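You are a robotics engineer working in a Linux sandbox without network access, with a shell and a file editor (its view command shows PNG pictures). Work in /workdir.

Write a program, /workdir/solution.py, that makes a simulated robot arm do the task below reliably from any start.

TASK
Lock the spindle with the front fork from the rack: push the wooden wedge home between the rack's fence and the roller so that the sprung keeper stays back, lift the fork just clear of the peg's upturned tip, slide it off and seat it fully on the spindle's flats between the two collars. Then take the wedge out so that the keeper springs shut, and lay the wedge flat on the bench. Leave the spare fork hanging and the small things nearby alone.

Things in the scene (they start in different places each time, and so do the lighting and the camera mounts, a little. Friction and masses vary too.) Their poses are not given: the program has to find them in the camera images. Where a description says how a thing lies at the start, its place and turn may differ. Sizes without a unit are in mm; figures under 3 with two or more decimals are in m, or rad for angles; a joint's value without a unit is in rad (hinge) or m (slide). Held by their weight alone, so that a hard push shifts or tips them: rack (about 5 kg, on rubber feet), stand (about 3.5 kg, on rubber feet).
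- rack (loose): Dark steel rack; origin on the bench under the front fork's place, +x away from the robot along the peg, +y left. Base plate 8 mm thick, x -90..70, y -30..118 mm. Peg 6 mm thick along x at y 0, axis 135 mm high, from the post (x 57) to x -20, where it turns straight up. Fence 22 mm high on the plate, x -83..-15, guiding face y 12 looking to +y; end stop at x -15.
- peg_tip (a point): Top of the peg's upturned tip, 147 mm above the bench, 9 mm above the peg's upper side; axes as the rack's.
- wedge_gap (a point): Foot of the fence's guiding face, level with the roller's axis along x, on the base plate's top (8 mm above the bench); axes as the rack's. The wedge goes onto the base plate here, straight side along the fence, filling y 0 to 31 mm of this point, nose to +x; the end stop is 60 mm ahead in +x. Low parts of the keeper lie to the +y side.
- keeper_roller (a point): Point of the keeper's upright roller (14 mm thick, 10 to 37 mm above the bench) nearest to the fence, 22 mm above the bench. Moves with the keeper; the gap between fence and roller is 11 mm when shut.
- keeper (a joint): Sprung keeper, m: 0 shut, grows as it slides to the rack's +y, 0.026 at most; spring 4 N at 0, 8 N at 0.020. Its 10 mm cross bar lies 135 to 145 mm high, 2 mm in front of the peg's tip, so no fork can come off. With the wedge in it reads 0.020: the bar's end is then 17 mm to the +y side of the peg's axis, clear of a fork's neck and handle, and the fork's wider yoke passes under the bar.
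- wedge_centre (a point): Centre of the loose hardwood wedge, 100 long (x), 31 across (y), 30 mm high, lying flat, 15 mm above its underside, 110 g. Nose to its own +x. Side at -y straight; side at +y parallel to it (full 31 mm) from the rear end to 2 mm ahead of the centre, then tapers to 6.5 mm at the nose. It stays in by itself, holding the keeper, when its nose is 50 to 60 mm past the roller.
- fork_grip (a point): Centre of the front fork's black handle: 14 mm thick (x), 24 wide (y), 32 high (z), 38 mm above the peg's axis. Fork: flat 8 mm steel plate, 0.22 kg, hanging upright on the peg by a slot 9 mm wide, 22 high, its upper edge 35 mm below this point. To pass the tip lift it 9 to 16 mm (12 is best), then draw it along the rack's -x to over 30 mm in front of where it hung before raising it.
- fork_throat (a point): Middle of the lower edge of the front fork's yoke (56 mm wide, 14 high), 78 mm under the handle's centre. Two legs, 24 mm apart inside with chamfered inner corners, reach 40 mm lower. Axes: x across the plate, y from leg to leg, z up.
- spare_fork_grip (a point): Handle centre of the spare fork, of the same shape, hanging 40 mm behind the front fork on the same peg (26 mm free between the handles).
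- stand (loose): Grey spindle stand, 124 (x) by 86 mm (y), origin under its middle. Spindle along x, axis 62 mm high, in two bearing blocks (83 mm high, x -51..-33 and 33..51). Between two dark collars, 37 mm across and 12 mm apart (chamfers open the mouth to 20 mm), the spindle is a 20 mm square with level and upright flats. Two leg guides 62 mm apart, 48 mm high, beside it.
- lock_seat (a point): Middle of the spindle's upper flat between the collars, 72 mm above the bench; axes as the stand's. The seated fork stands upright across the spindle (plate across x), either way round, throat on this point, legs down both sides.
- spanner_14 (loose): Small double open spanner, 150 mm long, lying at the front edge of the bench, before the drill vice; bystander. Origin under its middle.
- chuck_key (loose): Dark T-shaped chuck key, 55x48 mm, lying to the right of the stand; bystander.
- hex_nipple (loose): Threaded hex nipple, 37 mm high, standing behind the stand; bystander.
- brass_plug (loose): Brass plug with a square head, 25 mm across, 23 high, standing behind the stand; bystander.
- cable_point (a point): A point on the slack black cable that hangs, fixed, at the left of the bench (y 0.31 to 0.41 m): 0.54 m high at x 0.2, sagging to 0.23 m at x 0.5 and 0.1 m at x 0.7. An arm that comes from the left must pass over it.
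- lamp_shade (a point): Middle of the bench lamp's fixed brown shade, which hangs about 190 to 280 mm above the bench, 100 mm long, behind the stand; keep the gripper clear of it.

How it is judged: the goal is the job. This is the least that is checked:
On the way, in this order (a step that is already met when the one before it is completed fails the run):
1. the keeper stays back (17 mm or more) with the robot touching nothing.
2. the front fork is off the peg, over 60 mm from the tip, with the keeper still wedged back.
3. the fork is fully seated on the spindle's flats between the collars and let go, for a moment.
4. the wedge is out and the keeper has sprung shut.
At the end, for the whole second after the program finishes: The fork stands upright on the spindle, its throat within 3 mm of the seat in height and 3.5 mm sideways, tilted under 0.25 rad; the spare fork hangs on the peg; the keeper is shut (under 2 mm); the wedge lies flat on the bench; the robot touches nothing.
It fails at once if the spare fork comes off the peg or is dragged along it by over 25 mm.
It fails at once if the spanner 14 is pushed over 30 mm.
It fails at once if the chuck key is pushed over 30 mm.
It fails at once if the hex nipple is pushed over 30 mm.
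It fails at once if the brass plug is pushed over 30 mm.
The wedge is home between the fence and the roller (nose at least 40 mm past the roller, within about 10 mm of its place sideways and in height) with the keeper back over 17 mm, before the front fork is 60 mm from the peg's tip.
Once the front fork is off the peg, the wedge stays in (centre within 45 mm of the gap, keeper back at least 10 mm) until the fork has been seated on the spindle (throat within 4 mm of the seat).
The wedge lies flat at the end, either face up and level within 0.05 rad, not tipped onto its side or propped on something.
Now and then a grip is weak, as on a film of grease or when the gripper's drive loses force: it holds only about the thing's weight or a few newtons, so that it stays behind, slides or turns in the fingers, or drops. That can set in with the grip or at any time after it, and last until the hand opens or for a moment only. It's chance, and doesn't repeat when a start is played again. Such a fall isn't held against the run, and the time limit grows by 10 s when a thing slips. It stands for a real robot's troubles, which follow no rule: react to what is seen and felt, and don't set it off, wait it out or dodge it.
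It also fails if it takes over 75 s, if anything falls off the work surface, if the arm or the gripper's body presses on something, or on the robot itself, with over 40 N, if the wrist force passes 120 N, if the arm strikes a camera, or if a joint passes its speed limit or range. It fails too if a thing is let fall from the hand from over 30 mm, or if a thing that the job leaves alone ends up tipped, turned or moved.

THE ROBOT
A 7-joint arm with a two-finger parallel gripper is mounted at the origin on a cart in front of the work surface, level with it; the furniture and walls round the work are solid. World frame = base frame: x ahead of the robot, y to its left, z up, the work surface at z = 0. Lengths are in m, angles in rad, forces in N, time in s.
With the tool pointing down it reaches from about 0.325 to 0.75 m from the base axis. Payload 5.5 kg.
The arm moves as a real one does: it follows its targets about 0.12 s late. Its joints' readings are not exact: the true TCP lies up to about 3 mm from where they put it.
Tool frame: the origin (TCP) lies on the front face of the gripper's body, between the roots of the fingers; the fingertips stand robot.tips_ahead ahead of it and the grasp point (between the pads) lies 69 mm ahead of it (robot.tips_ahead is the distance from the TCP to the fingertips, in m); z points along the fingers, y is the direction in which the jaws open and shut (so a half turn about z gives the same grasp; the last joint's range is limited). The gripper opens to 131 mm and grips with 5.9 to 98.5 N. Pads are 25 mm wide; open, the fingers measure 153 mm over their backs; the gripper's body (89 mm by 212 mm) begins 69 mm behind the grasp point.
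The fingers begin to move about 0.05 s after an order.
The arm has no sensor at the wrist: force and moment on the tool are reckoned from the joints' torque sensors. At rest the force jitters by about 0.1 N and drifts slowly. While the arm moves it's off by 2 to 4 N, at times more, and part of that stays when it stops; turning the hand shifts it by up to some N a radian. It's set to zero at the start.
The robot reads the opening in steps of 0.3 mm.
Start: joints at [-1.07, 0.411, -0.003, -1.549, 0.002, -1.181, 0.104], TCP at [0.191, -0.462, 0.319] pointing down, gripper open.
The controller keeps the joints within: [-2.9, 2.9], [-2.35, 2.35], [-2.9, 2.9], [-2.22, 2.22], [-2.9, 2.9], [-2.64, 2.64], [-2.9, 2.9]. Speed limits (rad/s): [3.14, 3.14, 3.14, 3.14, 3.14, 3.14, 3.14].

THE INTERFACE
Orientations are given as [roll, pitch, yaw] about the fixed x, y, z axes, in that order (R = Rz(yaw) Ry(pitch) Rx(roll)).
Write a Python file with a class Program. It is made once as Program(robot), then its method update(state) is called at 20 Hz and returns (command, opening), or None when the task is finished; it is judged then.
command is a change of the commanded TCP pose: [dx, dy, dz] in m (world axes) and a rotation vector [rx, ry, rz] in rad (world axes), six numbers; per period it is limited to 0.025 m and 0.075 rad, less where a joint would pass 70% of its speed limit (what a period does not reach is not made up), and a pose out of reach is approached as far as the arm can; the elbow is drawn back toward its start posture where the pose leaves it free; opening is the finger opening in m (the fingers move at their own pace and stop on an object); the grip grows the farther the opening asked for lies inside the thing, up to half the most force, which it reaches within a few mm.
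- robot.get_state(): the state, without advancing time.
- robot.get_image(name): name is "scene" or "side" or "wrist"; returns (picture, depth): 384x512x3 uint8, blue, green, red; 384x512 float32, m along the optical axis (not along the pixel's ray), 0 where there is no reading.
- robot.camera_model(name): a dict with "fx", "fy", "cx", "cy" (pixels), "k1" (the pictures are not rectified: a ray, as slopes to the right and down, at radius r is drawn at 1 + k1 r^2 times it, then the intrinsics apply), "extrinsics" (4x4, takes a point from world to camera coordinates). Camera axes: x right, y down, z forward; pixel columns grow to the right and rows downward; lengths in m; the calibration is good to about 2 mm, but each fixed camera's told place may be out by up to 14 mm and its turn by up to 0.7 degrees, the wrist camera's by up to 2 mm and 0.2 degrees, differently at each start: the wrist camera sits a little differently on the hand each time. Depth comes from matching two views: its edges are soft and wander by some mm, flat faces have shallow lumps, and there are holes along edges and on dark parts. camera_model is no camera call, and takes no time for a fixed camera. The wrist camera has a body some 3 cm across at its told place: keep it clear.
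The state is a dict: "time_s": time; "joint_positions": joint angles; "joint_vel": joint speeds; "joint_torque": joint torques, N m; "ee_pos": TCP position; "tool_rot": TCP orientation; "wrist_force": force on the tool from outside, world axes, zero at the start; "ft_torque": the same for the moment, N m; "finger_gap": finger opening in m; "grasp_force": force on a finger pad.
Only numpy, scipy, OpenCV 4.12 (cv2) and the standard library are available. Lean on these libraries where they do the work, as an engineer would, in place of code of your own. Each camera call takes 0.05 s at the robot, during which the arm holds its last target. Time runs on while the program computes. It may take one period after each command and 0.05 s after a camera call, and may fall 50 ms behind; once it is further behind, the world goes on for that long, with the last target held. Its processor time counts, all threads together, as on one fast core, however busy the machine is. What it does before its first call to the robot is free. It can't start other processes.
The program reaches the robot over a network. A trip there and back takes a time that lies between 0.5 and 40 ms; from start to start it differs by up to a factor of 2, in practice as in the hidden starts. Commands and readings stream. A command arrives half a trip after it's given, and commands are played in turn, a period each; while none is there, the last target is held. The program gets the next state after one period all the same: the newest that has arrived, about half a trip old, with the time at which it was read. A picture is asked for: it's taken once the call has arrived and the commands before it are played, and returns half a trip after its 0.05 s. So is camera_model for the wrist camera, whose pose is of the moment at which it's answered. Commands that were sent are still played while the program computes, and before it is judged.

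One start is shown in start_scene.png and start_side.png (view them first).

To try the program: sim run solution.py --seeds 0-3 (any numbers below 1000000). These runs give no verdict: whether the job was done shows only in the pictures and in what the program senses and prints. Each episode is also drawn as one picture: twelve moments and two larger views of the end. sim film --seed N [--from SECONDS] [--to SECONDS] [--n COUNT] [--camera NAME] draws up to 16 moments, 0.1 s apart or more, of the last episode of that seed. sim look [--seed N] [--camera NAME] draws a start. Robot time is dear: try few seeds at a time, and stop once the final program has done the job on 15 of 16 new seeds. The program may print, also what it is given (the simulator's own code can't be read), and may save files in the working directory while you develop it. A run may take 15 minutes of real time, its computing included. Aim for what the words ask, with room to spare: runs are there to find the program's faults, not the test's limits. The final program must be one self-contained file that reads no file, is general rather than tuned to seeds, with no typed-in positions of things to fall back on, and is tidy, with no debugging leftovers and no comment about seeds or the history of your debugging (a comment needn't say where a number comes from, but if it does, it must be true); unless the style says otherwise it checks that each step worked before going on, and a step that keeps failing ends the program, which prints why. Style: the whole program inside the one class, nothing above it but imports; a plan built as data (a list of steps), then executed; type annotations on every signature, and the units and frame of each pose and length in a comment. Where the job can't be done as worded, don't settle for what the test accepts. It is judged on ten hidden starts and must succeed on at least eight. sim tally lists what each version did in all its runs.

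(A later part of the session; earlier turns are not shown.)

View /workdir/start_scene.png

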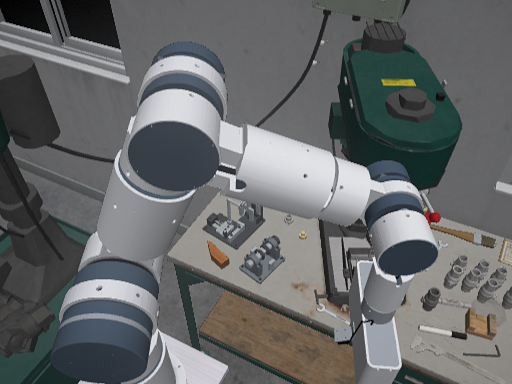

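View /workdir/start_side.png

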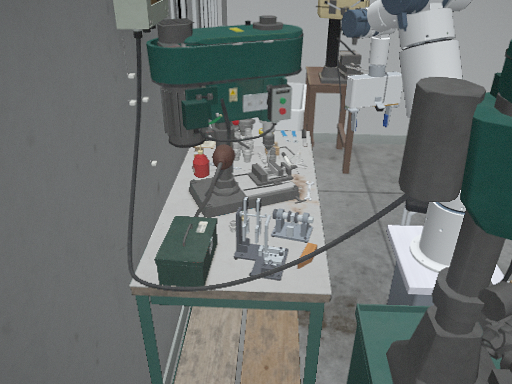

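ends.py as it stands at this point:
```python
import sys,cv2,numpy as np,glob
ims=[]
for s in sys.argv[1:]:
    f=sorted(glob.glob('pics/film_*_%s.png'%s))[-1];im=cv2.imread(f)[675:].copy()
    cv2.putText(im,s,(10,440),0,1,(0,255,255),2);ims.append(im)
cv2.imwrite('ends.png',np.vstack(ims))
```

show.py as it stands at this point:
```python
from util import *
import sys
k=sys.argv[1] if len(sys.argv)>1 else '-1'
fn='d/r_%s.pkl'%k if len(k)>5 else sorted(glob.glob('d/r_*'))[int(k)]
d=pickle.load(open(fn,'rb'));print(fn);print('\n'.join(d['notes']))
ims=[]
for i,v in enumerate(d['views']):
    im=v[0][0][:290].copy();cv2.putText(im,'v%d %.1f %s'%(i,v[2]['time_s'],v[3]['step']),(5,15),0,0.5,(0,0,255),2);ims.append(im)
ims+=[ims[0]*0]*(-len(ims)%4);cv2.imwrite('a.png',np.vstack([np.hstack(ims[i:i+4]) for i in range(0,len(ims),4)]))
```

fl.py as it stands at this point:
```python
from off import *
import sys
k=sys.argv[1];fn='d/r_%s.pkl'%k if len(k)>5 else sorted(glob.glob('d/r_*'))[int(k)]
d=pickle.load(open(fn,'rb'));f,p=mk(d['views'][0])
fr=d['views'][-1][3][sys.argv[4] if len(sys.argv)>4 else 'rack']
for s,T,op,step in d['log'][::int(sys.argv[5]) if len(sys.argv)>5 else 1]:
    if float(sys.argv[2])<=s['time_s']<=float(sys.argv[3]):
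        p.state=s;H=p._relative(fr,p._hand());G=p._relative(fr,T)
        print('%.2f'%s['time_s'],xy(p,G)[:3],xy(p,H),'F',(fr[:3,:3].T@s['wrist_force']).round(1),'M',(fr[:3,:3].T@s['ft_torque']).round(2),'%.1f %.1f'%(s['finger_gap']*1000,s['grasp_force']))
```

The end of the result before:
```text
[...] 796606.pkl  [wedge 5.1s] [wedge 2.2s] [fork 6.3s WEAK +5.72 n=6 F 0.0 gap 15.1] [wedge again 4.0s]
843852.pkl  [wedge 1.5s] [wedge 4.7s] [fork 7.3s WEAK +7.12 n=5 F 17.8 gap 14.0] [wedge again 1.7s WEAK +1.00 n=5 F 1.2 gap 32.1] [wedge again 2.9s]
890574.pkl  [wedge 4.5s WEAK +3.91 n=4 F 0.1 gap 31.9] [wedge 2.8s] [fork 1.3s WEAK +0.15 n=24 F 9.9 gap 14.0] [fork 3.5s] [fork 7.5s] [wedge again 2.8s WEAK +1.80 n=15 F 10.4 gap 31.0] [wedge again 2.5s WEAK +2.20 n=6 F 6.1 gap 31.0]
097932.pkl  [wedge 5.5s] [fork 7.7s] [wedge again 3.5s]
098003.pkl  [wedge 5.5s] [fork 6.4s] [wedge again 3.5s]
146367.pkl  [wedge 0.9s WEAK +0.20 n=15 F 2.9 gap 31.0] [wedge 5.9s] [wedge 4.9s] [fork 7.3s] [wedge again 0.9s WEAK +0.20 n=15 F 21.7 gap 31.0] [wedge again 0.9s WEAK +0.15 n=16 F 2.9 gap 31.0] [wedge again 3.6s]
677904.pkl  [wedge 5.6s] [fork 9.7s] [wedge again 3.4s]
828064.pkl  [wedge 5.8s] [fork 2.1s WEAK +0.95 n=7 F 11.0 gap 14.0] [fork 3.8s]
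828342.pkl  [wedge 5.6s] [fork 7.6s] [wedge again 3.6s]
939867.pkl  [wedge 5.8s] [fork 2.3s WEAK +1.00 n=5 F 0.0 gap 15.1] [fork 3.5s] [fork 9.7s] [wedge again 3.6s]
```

```bash
cd /workdir && diff sol_v12.py solution.py; awk 'length>110{print FILENAME": "FNR": "length}' solution.py; md5sum solution.py; sim run solution.py --seeds 300-303; python3 ends.py 300 301 302 303
```

View /workdir/ends.png

```text
50,51c50,51
<     # m and rad, fork frame; the gripper's long side along x and leaning left, away from the drill
<     FORK_GRIP = (0.0, 0.0, -0.004, 0.0, 0.15, np.pi / 2)
---
>     # m and rad, fork frame; the gripper's long side along x, leaning left from the drill and the lamp's neck
>     FORK_GRIP = (0.0, 0.0, -0.001, 0.0, 0.35, np.pi / 2)
57a58
>     TIP_X = -0.02  # m, rack frame; the peg's upturned tip
61c62,64
<     CARRY_Z = 0.222  # m, stand frame; handle centre with the legs clear of the bearing blocks
---
>     CARRY_Z = 0.232  # m, stand frame; handle centre with the gripper's body above the lamp's shade
>     PIVOT_Z = 0.064  # m, stand frame; about this height the fork can tilt between the collars
>     MOST_TILT = 0.14  # rad; within the fork's free play between the collars
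214c217
<         x, y, z = self._relative(self.rack, self.fork)[:3, 3]
---
>         x, _, z = self._relative(self.rack, self.fork)[:3, 3]
216c219
<         yield from self._carry([(self.rack @ self._pose(x, y, z), 0.03)], limit=14)
---
>         yield from self._carry([(self.rack @ self._pose(x, 0, z), 0.03)], limit=14)
219,220c222,228
<         off = self.rack @ self._pose(self.UNHOOK_X, y, z)
<         yield from self._carry([(off, 0.06)], limit=12, settle=False)
---
>         off = [(self.rack @ self._pose(self.UNHOOK_X, 0, z) @ np.linalg.inv(self.held), 0.06)]
>         trouble = yield from self._reach(off, limit=12, settle=False)
>         if trouble is not None:
>             # Once the tip has entered the slot, going on is safer than threading the fork back.
>             x = self._relative(self.rack, self._hand() @ self.held)[0, 3]
>             self._require(self._holding() and x < self.TIP_X, trouble)
>             yield from self._move(off, limit=20, settle=False)
230,232c238,244
<         yield from self._carry([(self.stand @ self._pose(z=self.MOUTH_Z), 0.05)], limit=12)
<         seat = self.stand @ self._pose(z=self.SEATED_Z) @ np.linalg.inv(self.held)
<         yield from self._reach([(self._raised(seat, 0.004), 0.06), (seat, 0.02)], limit=10)
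---
>         tilt = self._tilt_from_lamp(view)
>         slot = self.stand @ self._pose(z=self.PIVOT_Z, pitch=-tilt) @ self._pose(z=-self.PIVOT_Z)
>         mouth, near, seat = (slot @ self._pose(z=z) @ np.linalg.inv(self.held)
>                              for z in (self.MOUTH_Z, self.SEATED_Z + 0.004, self.SEATED_Z))
>         speed = 0.025 if tilt > 0 else 0.06  # m/s
>         yield from self._move([(mouth, speed)], limit=12)
>         yield from self._reach([(near, speed), (seat, 0.02)], limit=10)
355a368,379
>     def _tilt_from_lamp(self, view: SimpleNamespace) -> float:
>         """How far the fork must tilt to the stand's -x to keep the gripper's body off the shade."""
>         blue, green, red = cv2.split(view.picture)
>         brown = cv2.erode(np.uint8((red > 1.25 * green) & (red > 1.25 * blue)), np.ones((7, 7))) > 0
>         x, y, z = self._local(self.stand, view.points[brown]).T
>         shade = x[(x > 0.05) & (np.abs(y - 0.025) < 0.055) & (z > 0.19) & (z < 0.28)]  # in line with the body
>         if shade.size < 100:
>             return 0.0
>         lacking = self.BODY[4] + self.MARGIN - np.percentile(shade, 5)  # m, along the stand's x
>         lever = self.SEATED_Z + self.GRASP_AHEAD - self.PIVOT_Z  # m, along the stand's z
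>         return float(np.clip(lacking / lever, 0, self.MOST_TILT))
> 
377,379c401,402
<             y, z = self._relative(self.rack, self.target @ self.held)[1:3, 3]
<             for height in (z, self.HANG_Z):
<                 hand = self.rack @ self._pose(-0.003, y, height) @ np.linalg.inv(self.held)
---
>             for z in (self._relative(self.rack, self.target @ self.held)[2, 3], self.HANG_Z):
>                 hand = self.rack @ self._pose(0, 0, z) @ np.linalg.inv(self.held)
1cedbe9f0db6cf0979a7b38a67260dbd  solution.py
seed 300: ran (40.54 s, 0.57 s of it while the program computed)
  peaks (forces smoothed over 0.04 s; joint_speed as a share of its limit): {'wrist_N': 26.2, 'joint_speed': 0.51}
  printed:
    Done after 39.2 s.
seed 301: ran (38.95 s, 0.58 s of it while the program computed)
  peaks (forces smoothed over 0.04 s; joint_speed as a share of its limit): {'wrist_N': 17.56, 'joint_speed': 0.46}
  printed:
    Done after 37.6 s.
seed 302: ran (40.14 s, 0.57 s of it while the program computed)
  peaks (forces smoothed over 0.04 s; joint_speed as a share of its limit): {'wrist_N': 18.13, 'joint_speed': 0.4}
  printed:
    Done after 38.8 s.
seed 303: ran (44.69 s, 0.54 s of it while the program computed)
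  peaks (forces smoothed over 0.04 s; joint_speed as a share of its limit): {'wrist_N': 16.72, 'joint_speed': 0.47}
  printed:
    33.8 s: 'withdraw wedge' failed: the grip has gone weak
    Done after 43.4 s.
seed 300 drawn, picture: /workdir/pics/film_55_300.png
seed 301 drawn, picture: /workdir/pics/film_55_301.png
seed 302 drawn, picture: /workdir/pics/film_55_302.png
seed 303 drawn, picture: /workdir/pics/film_55_303.png
4 run
```

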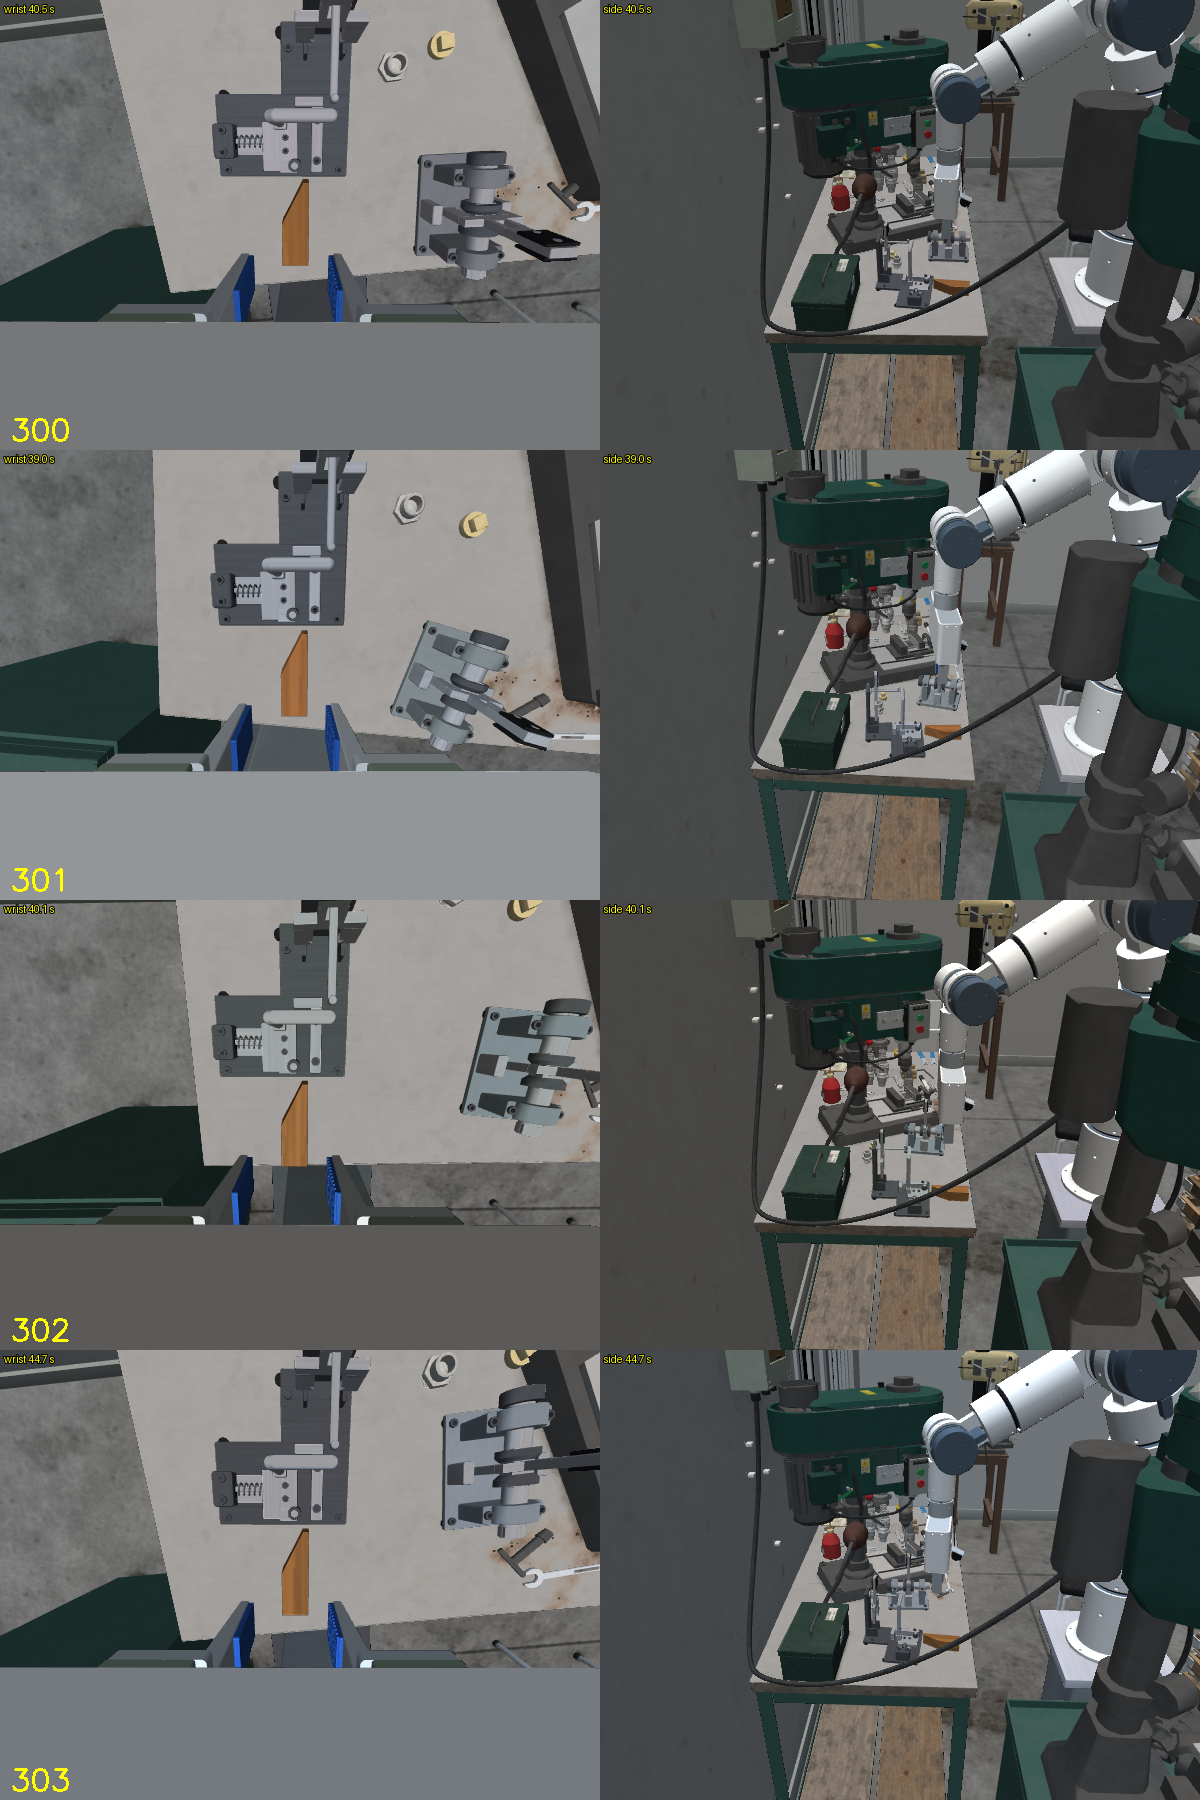

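```bash
cd /workdir && sim run solution.py --seeds 304-307; python3 ends.py 304 305 306 307
```

View /workdir/ends.png

```text
seed 304: ran (40.29 s, 0.59 s of it while the program computed)
  peaks (forces smoothed over 0.04 s; joint_speed as a share of its limit): {'wrist_N': 21.26, 'joint_speed': 0.39}
  printed:
    Done after 39.0 s.
seed 305: ran (39.88 s, 0.53 s of it while the program computed)
  peaks (forces smoothed over 0.04 s; joint_speed as a share of its limit): {'wrist_N': 28.91, 'joint_speed': 0.41}
  printed:
    Done after 38.6 s.
seed 306: ran (44.65 s, 0.62 s of it while the program computed)
  peaks (forces smoothed over 0.04 s; joint_speed as a share of its limit): {'wrist_N': 19.99, 'joint_speed': 0.45}
  printed:
    20.2 s: 'unhook fork' failed: the grip has gone weak
    Done after 43.4 s.
seed 307: ran (45.98 s, 0.63 s of it while the program computed)
  peaks (forces smoothed over 0.04 s; joint_speed as a share of its limit): {'wrist_N': 17.54, 'joint_speed': 0.4}
  printed:
    27.6 s: 'seat fork' failed: the fork has stopped short of the spindle's flat
    Done after 44.7 s.
seed 304 drawn, picture: /workdir/pics/film_59_304.png
seed 305 drawn, picture: /workdir/pics/film_59_305.png
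seed 306 drawn, picture: /workdir/pics/film_59_306.png
seed 307 drawn, picture: /workdir/pics/film_59_307.png
4 run
```

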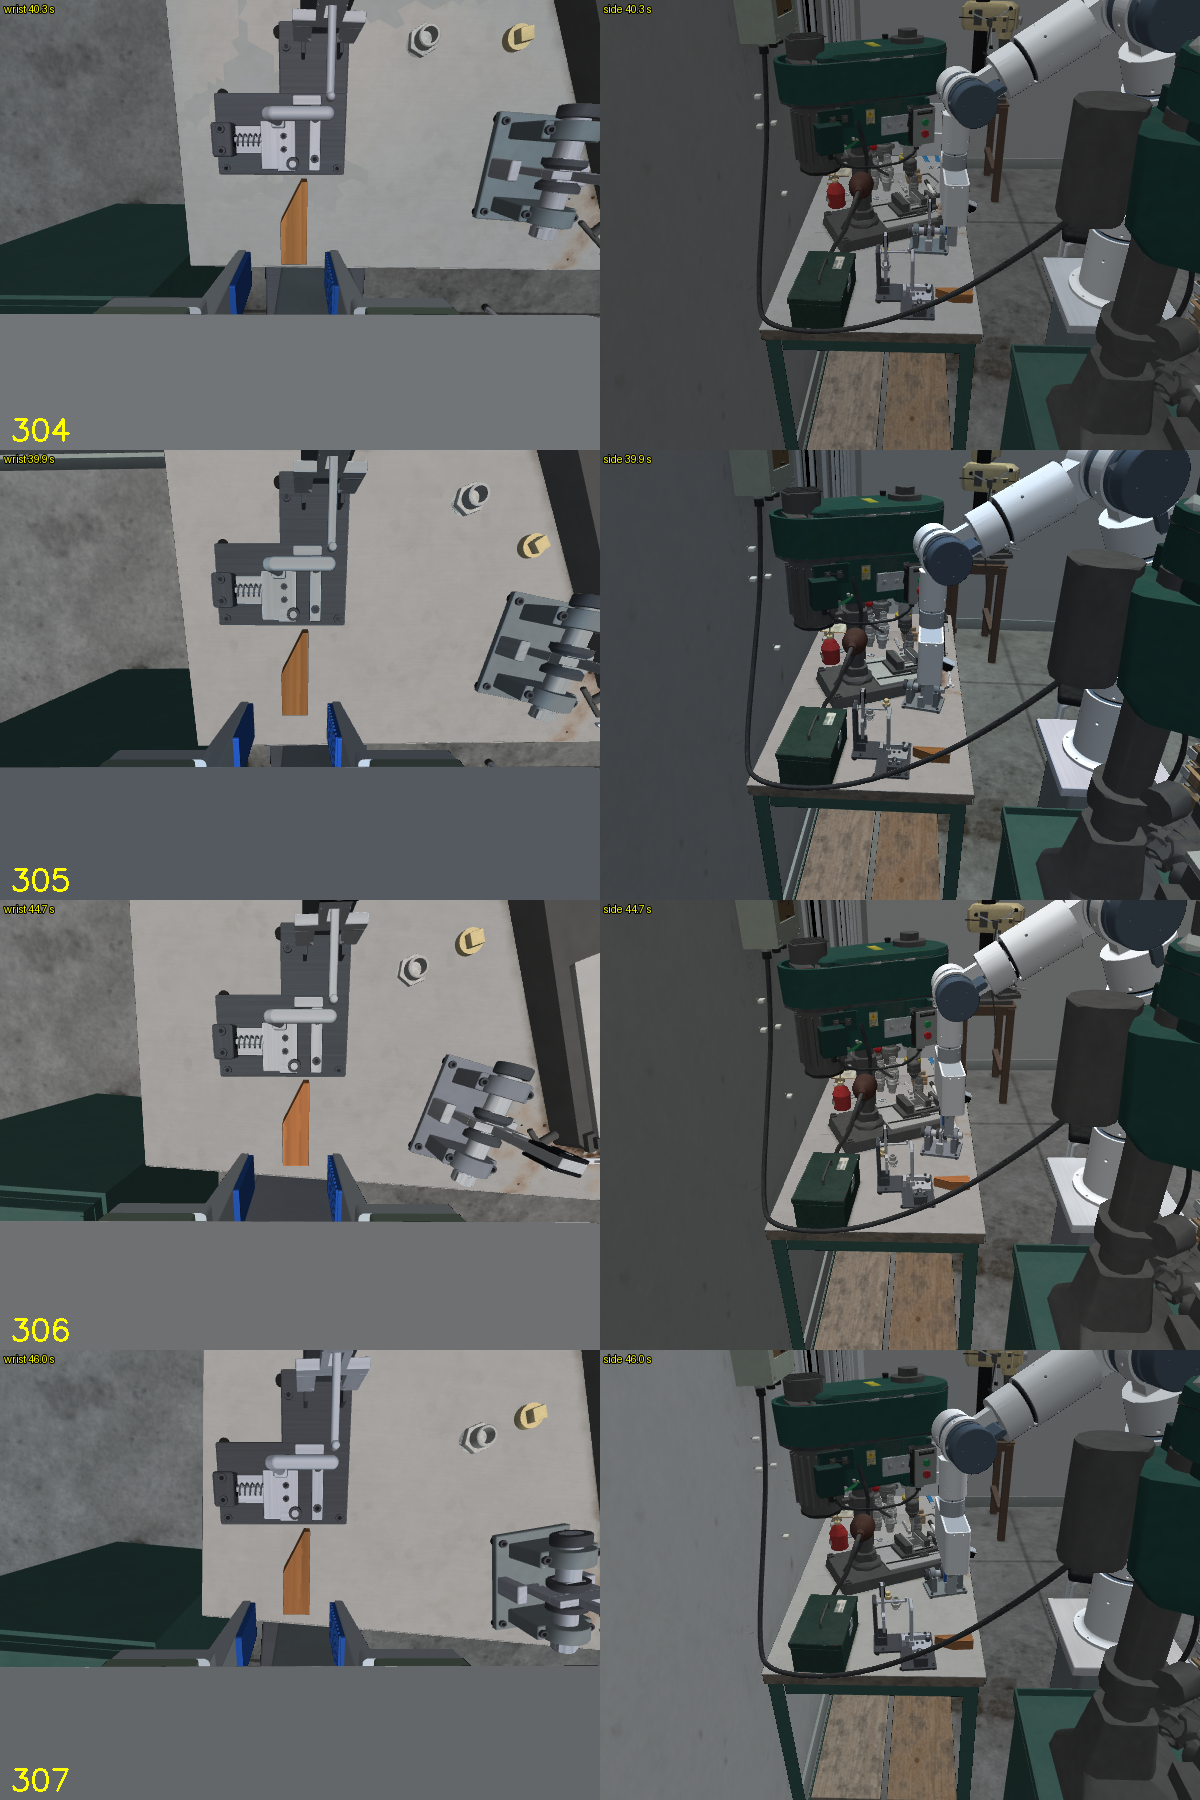

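```bash
cd /workdir && python3 mkdbg.py; sim run dbg.py --seeds 307; python3 show.py -1 | sed -n '/survey/,/wedge again/p' | cut -c1-220; python3 fl.py -1 26 28.2 stand 2 | cut -c1-150
```

```text
seed 307: ran (40.44 s, 0.51 s of it while the program computed)
  peaks (forces smoothed over 0.04 s; joint_speed as a share of its limit): {'wrist_N': 20.46, 'joint_speed': 0.4}
  printed:
    Done after 39.1 s.
    log 1799224129950
seed 307 drawn, picture: /workdir/pics/film_60_307.png
1 run
0.0 STEP survey
2.8   v0 finger pads 463.1 -6.6 235.4 -0.6 -13.8 -0.5 ag 0.93 | rack 463.1 -6.6 235.4 -0.6 -13.8 -0.5 | stand 463.1 -6.6 235.4 -0.6 -13.8 -0.5 | hand 1.5 -3.2 -0.4 0.0 0.0 0.0
2.8   v1 rack 600.1 64.3 -0.0 0.0 0.0 88.2 ag 0.86 | rack 600.1 64.3 -0.0 0.0 0.0 88.2 | stand 600.1 64.3 -0.0 0.0 0.0 88.2 | hand 135.3 67.8 -237.7 1.8 13.7 88.9
2.8   v1 stand 466.6 -208.2 -0.0 0.0 0.0 257.4 ag 0.94 | rack -157.1 -259.6 0.0 0.0 0.0 169.2 | stand 466.6 -208.2 -0.0 0.0 0.0 257.4 | hand 1.9 -204.8 -236.0 4.1 13.2 258.1
2.8   v1 wedge 424.6 112.3 14.1 30.0 -2.1 1233.3 ag 1.00 | rack -170.6 63.3 14.2 30.0 -2.1 1145.1 | stand 41.0 320.6 14.2 30.0 -2.1 975.9 | hand -40.1 115.7 -221.1 43.2 1.9 1233.9
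3.3 STEP grasp wedge
5.8   v2 wedge 424.2 112.9 14.7 -4.1 -2.0 1232.2 ag 1.00 | rack -171.0 63.9 14.8 -4.1 -2.0 1144.0 | stand 40.8 321.3 14.8 -4.1 -2.0 974.8 | hand 37.0 1.1 -50.7 -2.5 59.0 -1.1
7.5 STEP aim wedge
9.8   v3 rack 599.7 64.5 0.9 0.0 0.0 92.6 ag 0.87 | rack -0.4 0.3 0.9 0.0 0.0 4.4 | stand 198.2 229.8 0.9 0.0 0.0 -164.8 | hand 184.1 -29.1 -46.5 0.6 57.6 4.6
9.8   v3 wedge 450.6 80.8 27.7 -2.0 4.1 92.7 ag 1.00 | rack -146.9 30.0 26.8 -2.0 4.1 0.1 | stand 58.1 283.6 27.7 -2.0 4.1 -164.7 | hand 38.8 0.2 -11.3 -1.4 61.7 4.7
9.8 STEP push wedge home
14.4   v4 rack 599.7 64.1 0.5 0.0 0.0 89.4 ag 0.82 | rack 0.0 -0.4 -0.4 0.0 0.0 -3.2 | stand 198.1 229.5 0.5 0.0 0.0 -168.0 | hand 108.9 -27.7 -79.7 0.7 60.5 1.0
14.4   v4 wedge 532.5 86.0 23.6 -7.7 -6.1 94.2 ag 1.00 | rack -65.0 27.8 23.1 -7.7 -6.1 4.8 | stand 138.6 267.8 23.6 -7.7 -6.1 -163.2 | hand 45.4 0.1 -52.7 -6.7 54.4 5.7
14.4   keeper 20.0
14.4 STEP find fork
17.3   v5 rack 600.0 66.2 -0.7 0.0 0.0 92.1 ag 0.70 | rack 0.4 2.0 -1.2 0.0 0.0 2.7 | stand 198.9 231.4 -0.6 0.0 0.0 -165.3 | hand 81.4 -0.8 -215.3 351.4 -1.3 -1568.9
17.3   v5 fork 597.4 65.0 173.2 10.3 2.7 92.2 ag 0.96 | rack -2.7 -1.0 173.9 10.3 2.7 0.1 | stand 196.1 230.9 173.2 10.3 2.7 -165.2 | hand 20.6 1.9 -52.4 361.8 1.2 -1567.8
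17.3 STEP grasp fork
19.2 STEP unhook fork
20.3   v6 fork 596.8 66.7 185.8 -3.0 0.5 92.1 ag 0.88 | rack -3.1 0.7 186.4 -3.0 0.5 -0.0 | stand 195.9 232.6 185.8 -3.0 0.5 -165.3 | hand -0.0 0.4 2.1 347.1 0.0 -1570.8
21.6 STEP seat fork
24.3   v7 fork 465.8 -208.5 231.6 1.5 0.8 256.9 ag 0.94 | rack -158.8 -261.2 232.3 1.5 0.8 164.8 | stand -0.8 -0.1 231.6 1.5 0.8 -0.5 | hand -0.2 0.4 2.0 348.3 0.0 -1570.8
24.3   v7 stand 466.2 -207.6 0.1 0.0 0.0 265.0 ag 0.91 | rack -158.4 -260.4 0.8 0.0 0.0 172.9 | stand -0.2 0.7 0.2 0.0 0.0 7.6 | hand 79.2 -0.3 -215.5 346.8 -3.5 -1563.5
27.1   v8 fork 466.0 -207.6 151.2 0.7 -1.2 262.7 ag 0.79 | rack -158.6 -260.3 151.9 0.7 -1.2 170.7 | stand -0.2 0.1 151.1 0.7 -1.2 -2.3 | hand -0.3 0.2 2.0 350.1 -0.0 -1570.8
27.1 STEP release fork
28.4   v9 fork 466.6 -208.4 150.8 5.6 0.5 265.1 ag 0.96 | rack -158.0 -261.2 151.5 5.6 0.5 173.0 | stand 0.2 -0.9 150.7 5.6 0.5 0.1 | hand 21.0 -0.3 -59.9 354.9 -1.0 -1571.0
28.4 STEP grasp wedge again
26.01 [  0.4  -0.5 168.1] [   0.5   -0.5  177.8    0.8  348.8 1572.4] F [-2.3 -5.8 -0.6] M [0.48 0.25 0.59] 13.7 49.1
26.11 [  0.4  -0.5 162.1] [   0.6   -0.4  171.8    0.5  348.6 1571.9] F [-3.3 -4.6 -1. ] M [0.5  0.27 0.64] 13.7 49.1
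26.21 [  0.4  -0.5 156.6] [   0.6   -0.4  165.9    0.2  348.5 1571.5] F [-4.2 -4.6 -0.8] M [0.54 0.36 0.75] 13.7 49.1
26.31 [  0.4  -0.5 152.3] [   0.5   -0.3  160.     0.4  348.4 1571.4] F [-3.4 -4.6 -1. ] M [0.51 0.29 0.65] 13.7 49.1
26.41 [  0.4  -0.5 149.8] [   0.4   -0.3  154.9    0.8  348.3 1571.4] F [-3.9 -4.2 -1.5] M [0.52 0.3  0.69] 13.7 49.1
26.51 [  0.4  -0.5 148.5] [   0.3   -0.3  151.2    0.9  348.2 1571.4] F [-4.2 -3.7 -1.5] M [0.53 0.33 0.7 ] 13.7 49.1
26.61 [  0.4  -0.5 148.1] [   0.4   -0.3  149.3    0.5  348.3 1571.2] F [-4.  -4.9 -1.3] M [0.47 0.32 0.74] 13.7 49.1
26.71 [  0.5  -0.6 149. ] [   0.5   -0.6  149.    -0.2  349.  1570.4] F [-5.8 -1.5  9.2] M [0.66 0.76 0.68] 13.7 49.1
26.81 [  0.5  -0.6 149. ] [   0.3   -0.6  149.    -0.9  349.2 1568.8] F [-5.2 -2.2  9.5] M [0.58 0.57 0.77] 13.7 49.1
26.91 [  0.5  -0.6 149. ] [   0.2   -0.4  149.1   -1.7  349.3 1567.1] F [-3.4 -4.1  6. ] M [0.35 0.21 0.77] 13.7 49.1
27.01 [  0.5  -0.6 149. ] [   0.1   -0.4  149.1   -1.3  349.3 1568.2] F [-2.  -4.4  7. ] M [ 0.12 -0.12  0.8 ] 13.7 49.1
27.17 [  0.5  -0.6 149. ] [  -1.3    0.1  148.3    1.4  348.3 1568.7] F [-3.8 -5.8  1.6] M [0.35 0.39 0.62] 18.9 0.0
27.27 [  0.5  -0.6 149. ] [  -1.1    0.1  148.1    1.5  348.1 1569.3] F [-3.3 -4.5  2.6] M [0.45 0.32 0.62] 39.2 0.0
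27.37 [  0.5  -0.6 149.8] [  -0.7   -0.1  148.3    1.1  348.4 1569.8] F [-3.8 -4.2  1.6] M [0.36 0.32 0.67] 52.1 0.0
27.47 [  0.5  -0.6 154.5] [   0.2   -0.3  148.8   -0.3  348.8 1570.1] F [-4.  -4.7  0.7] M [0.24 0.3  0.71] 53.7 0.0
27.57 [  0.5  -0.6 164.8] [   0.    -0.3  149.7    2.7  348.6 1571.9] F [-3.  -5.5 -0.3] M [0.05 0.14 0.67] 54.0 0.0
27.67 [  0.5  -0.6 179. ] [  -1.8   -0.2  154.6    9.4  347.6 1573.1] F [-2.9 -4.  -1.8] M [0.16 0.13 0.53] 54.0 0.0
27.77 [  0.5  -0.6 193.7] [  -1.4   -1.2  168.1    5.9  349.6 1570.7] F [-2.9 -5.5 -2.2] M [-0.15  0.04  0.67] 54.0 0.0
27.87 [  0.5  -0.6 205.9] [  -1.7   -2.2  183.6    3.5  351.4 1568.1] F [-2.6 -4.  -1.7] M [-0.02  0.07  0.51] 54.0 0.0
27.97 [  0.5  -0.6 212.8] [  -2.1   -3.   198.1    1.8  352.8 1565.9] F [-2.2 -4.  -0.8] M [-0.03  0.05  0.4 ] 54.0 0.0
28.07 [  0.5  -0.6 214.8] [  -1.3   -2.5  208.6    0.2  352.7 1566.7] F [-3.4 -3.8  0.1] M [0.08 0.17 0.59] 54.0 0.0
28.17 [  0.5  -0.6 214.9] [   0.2   -0.9  213.4   -0.5  351.2 1569.9] F [-3.1 -4.2 -0.9] M [-0.03  0.1   0.62] 54.0 0.0
```

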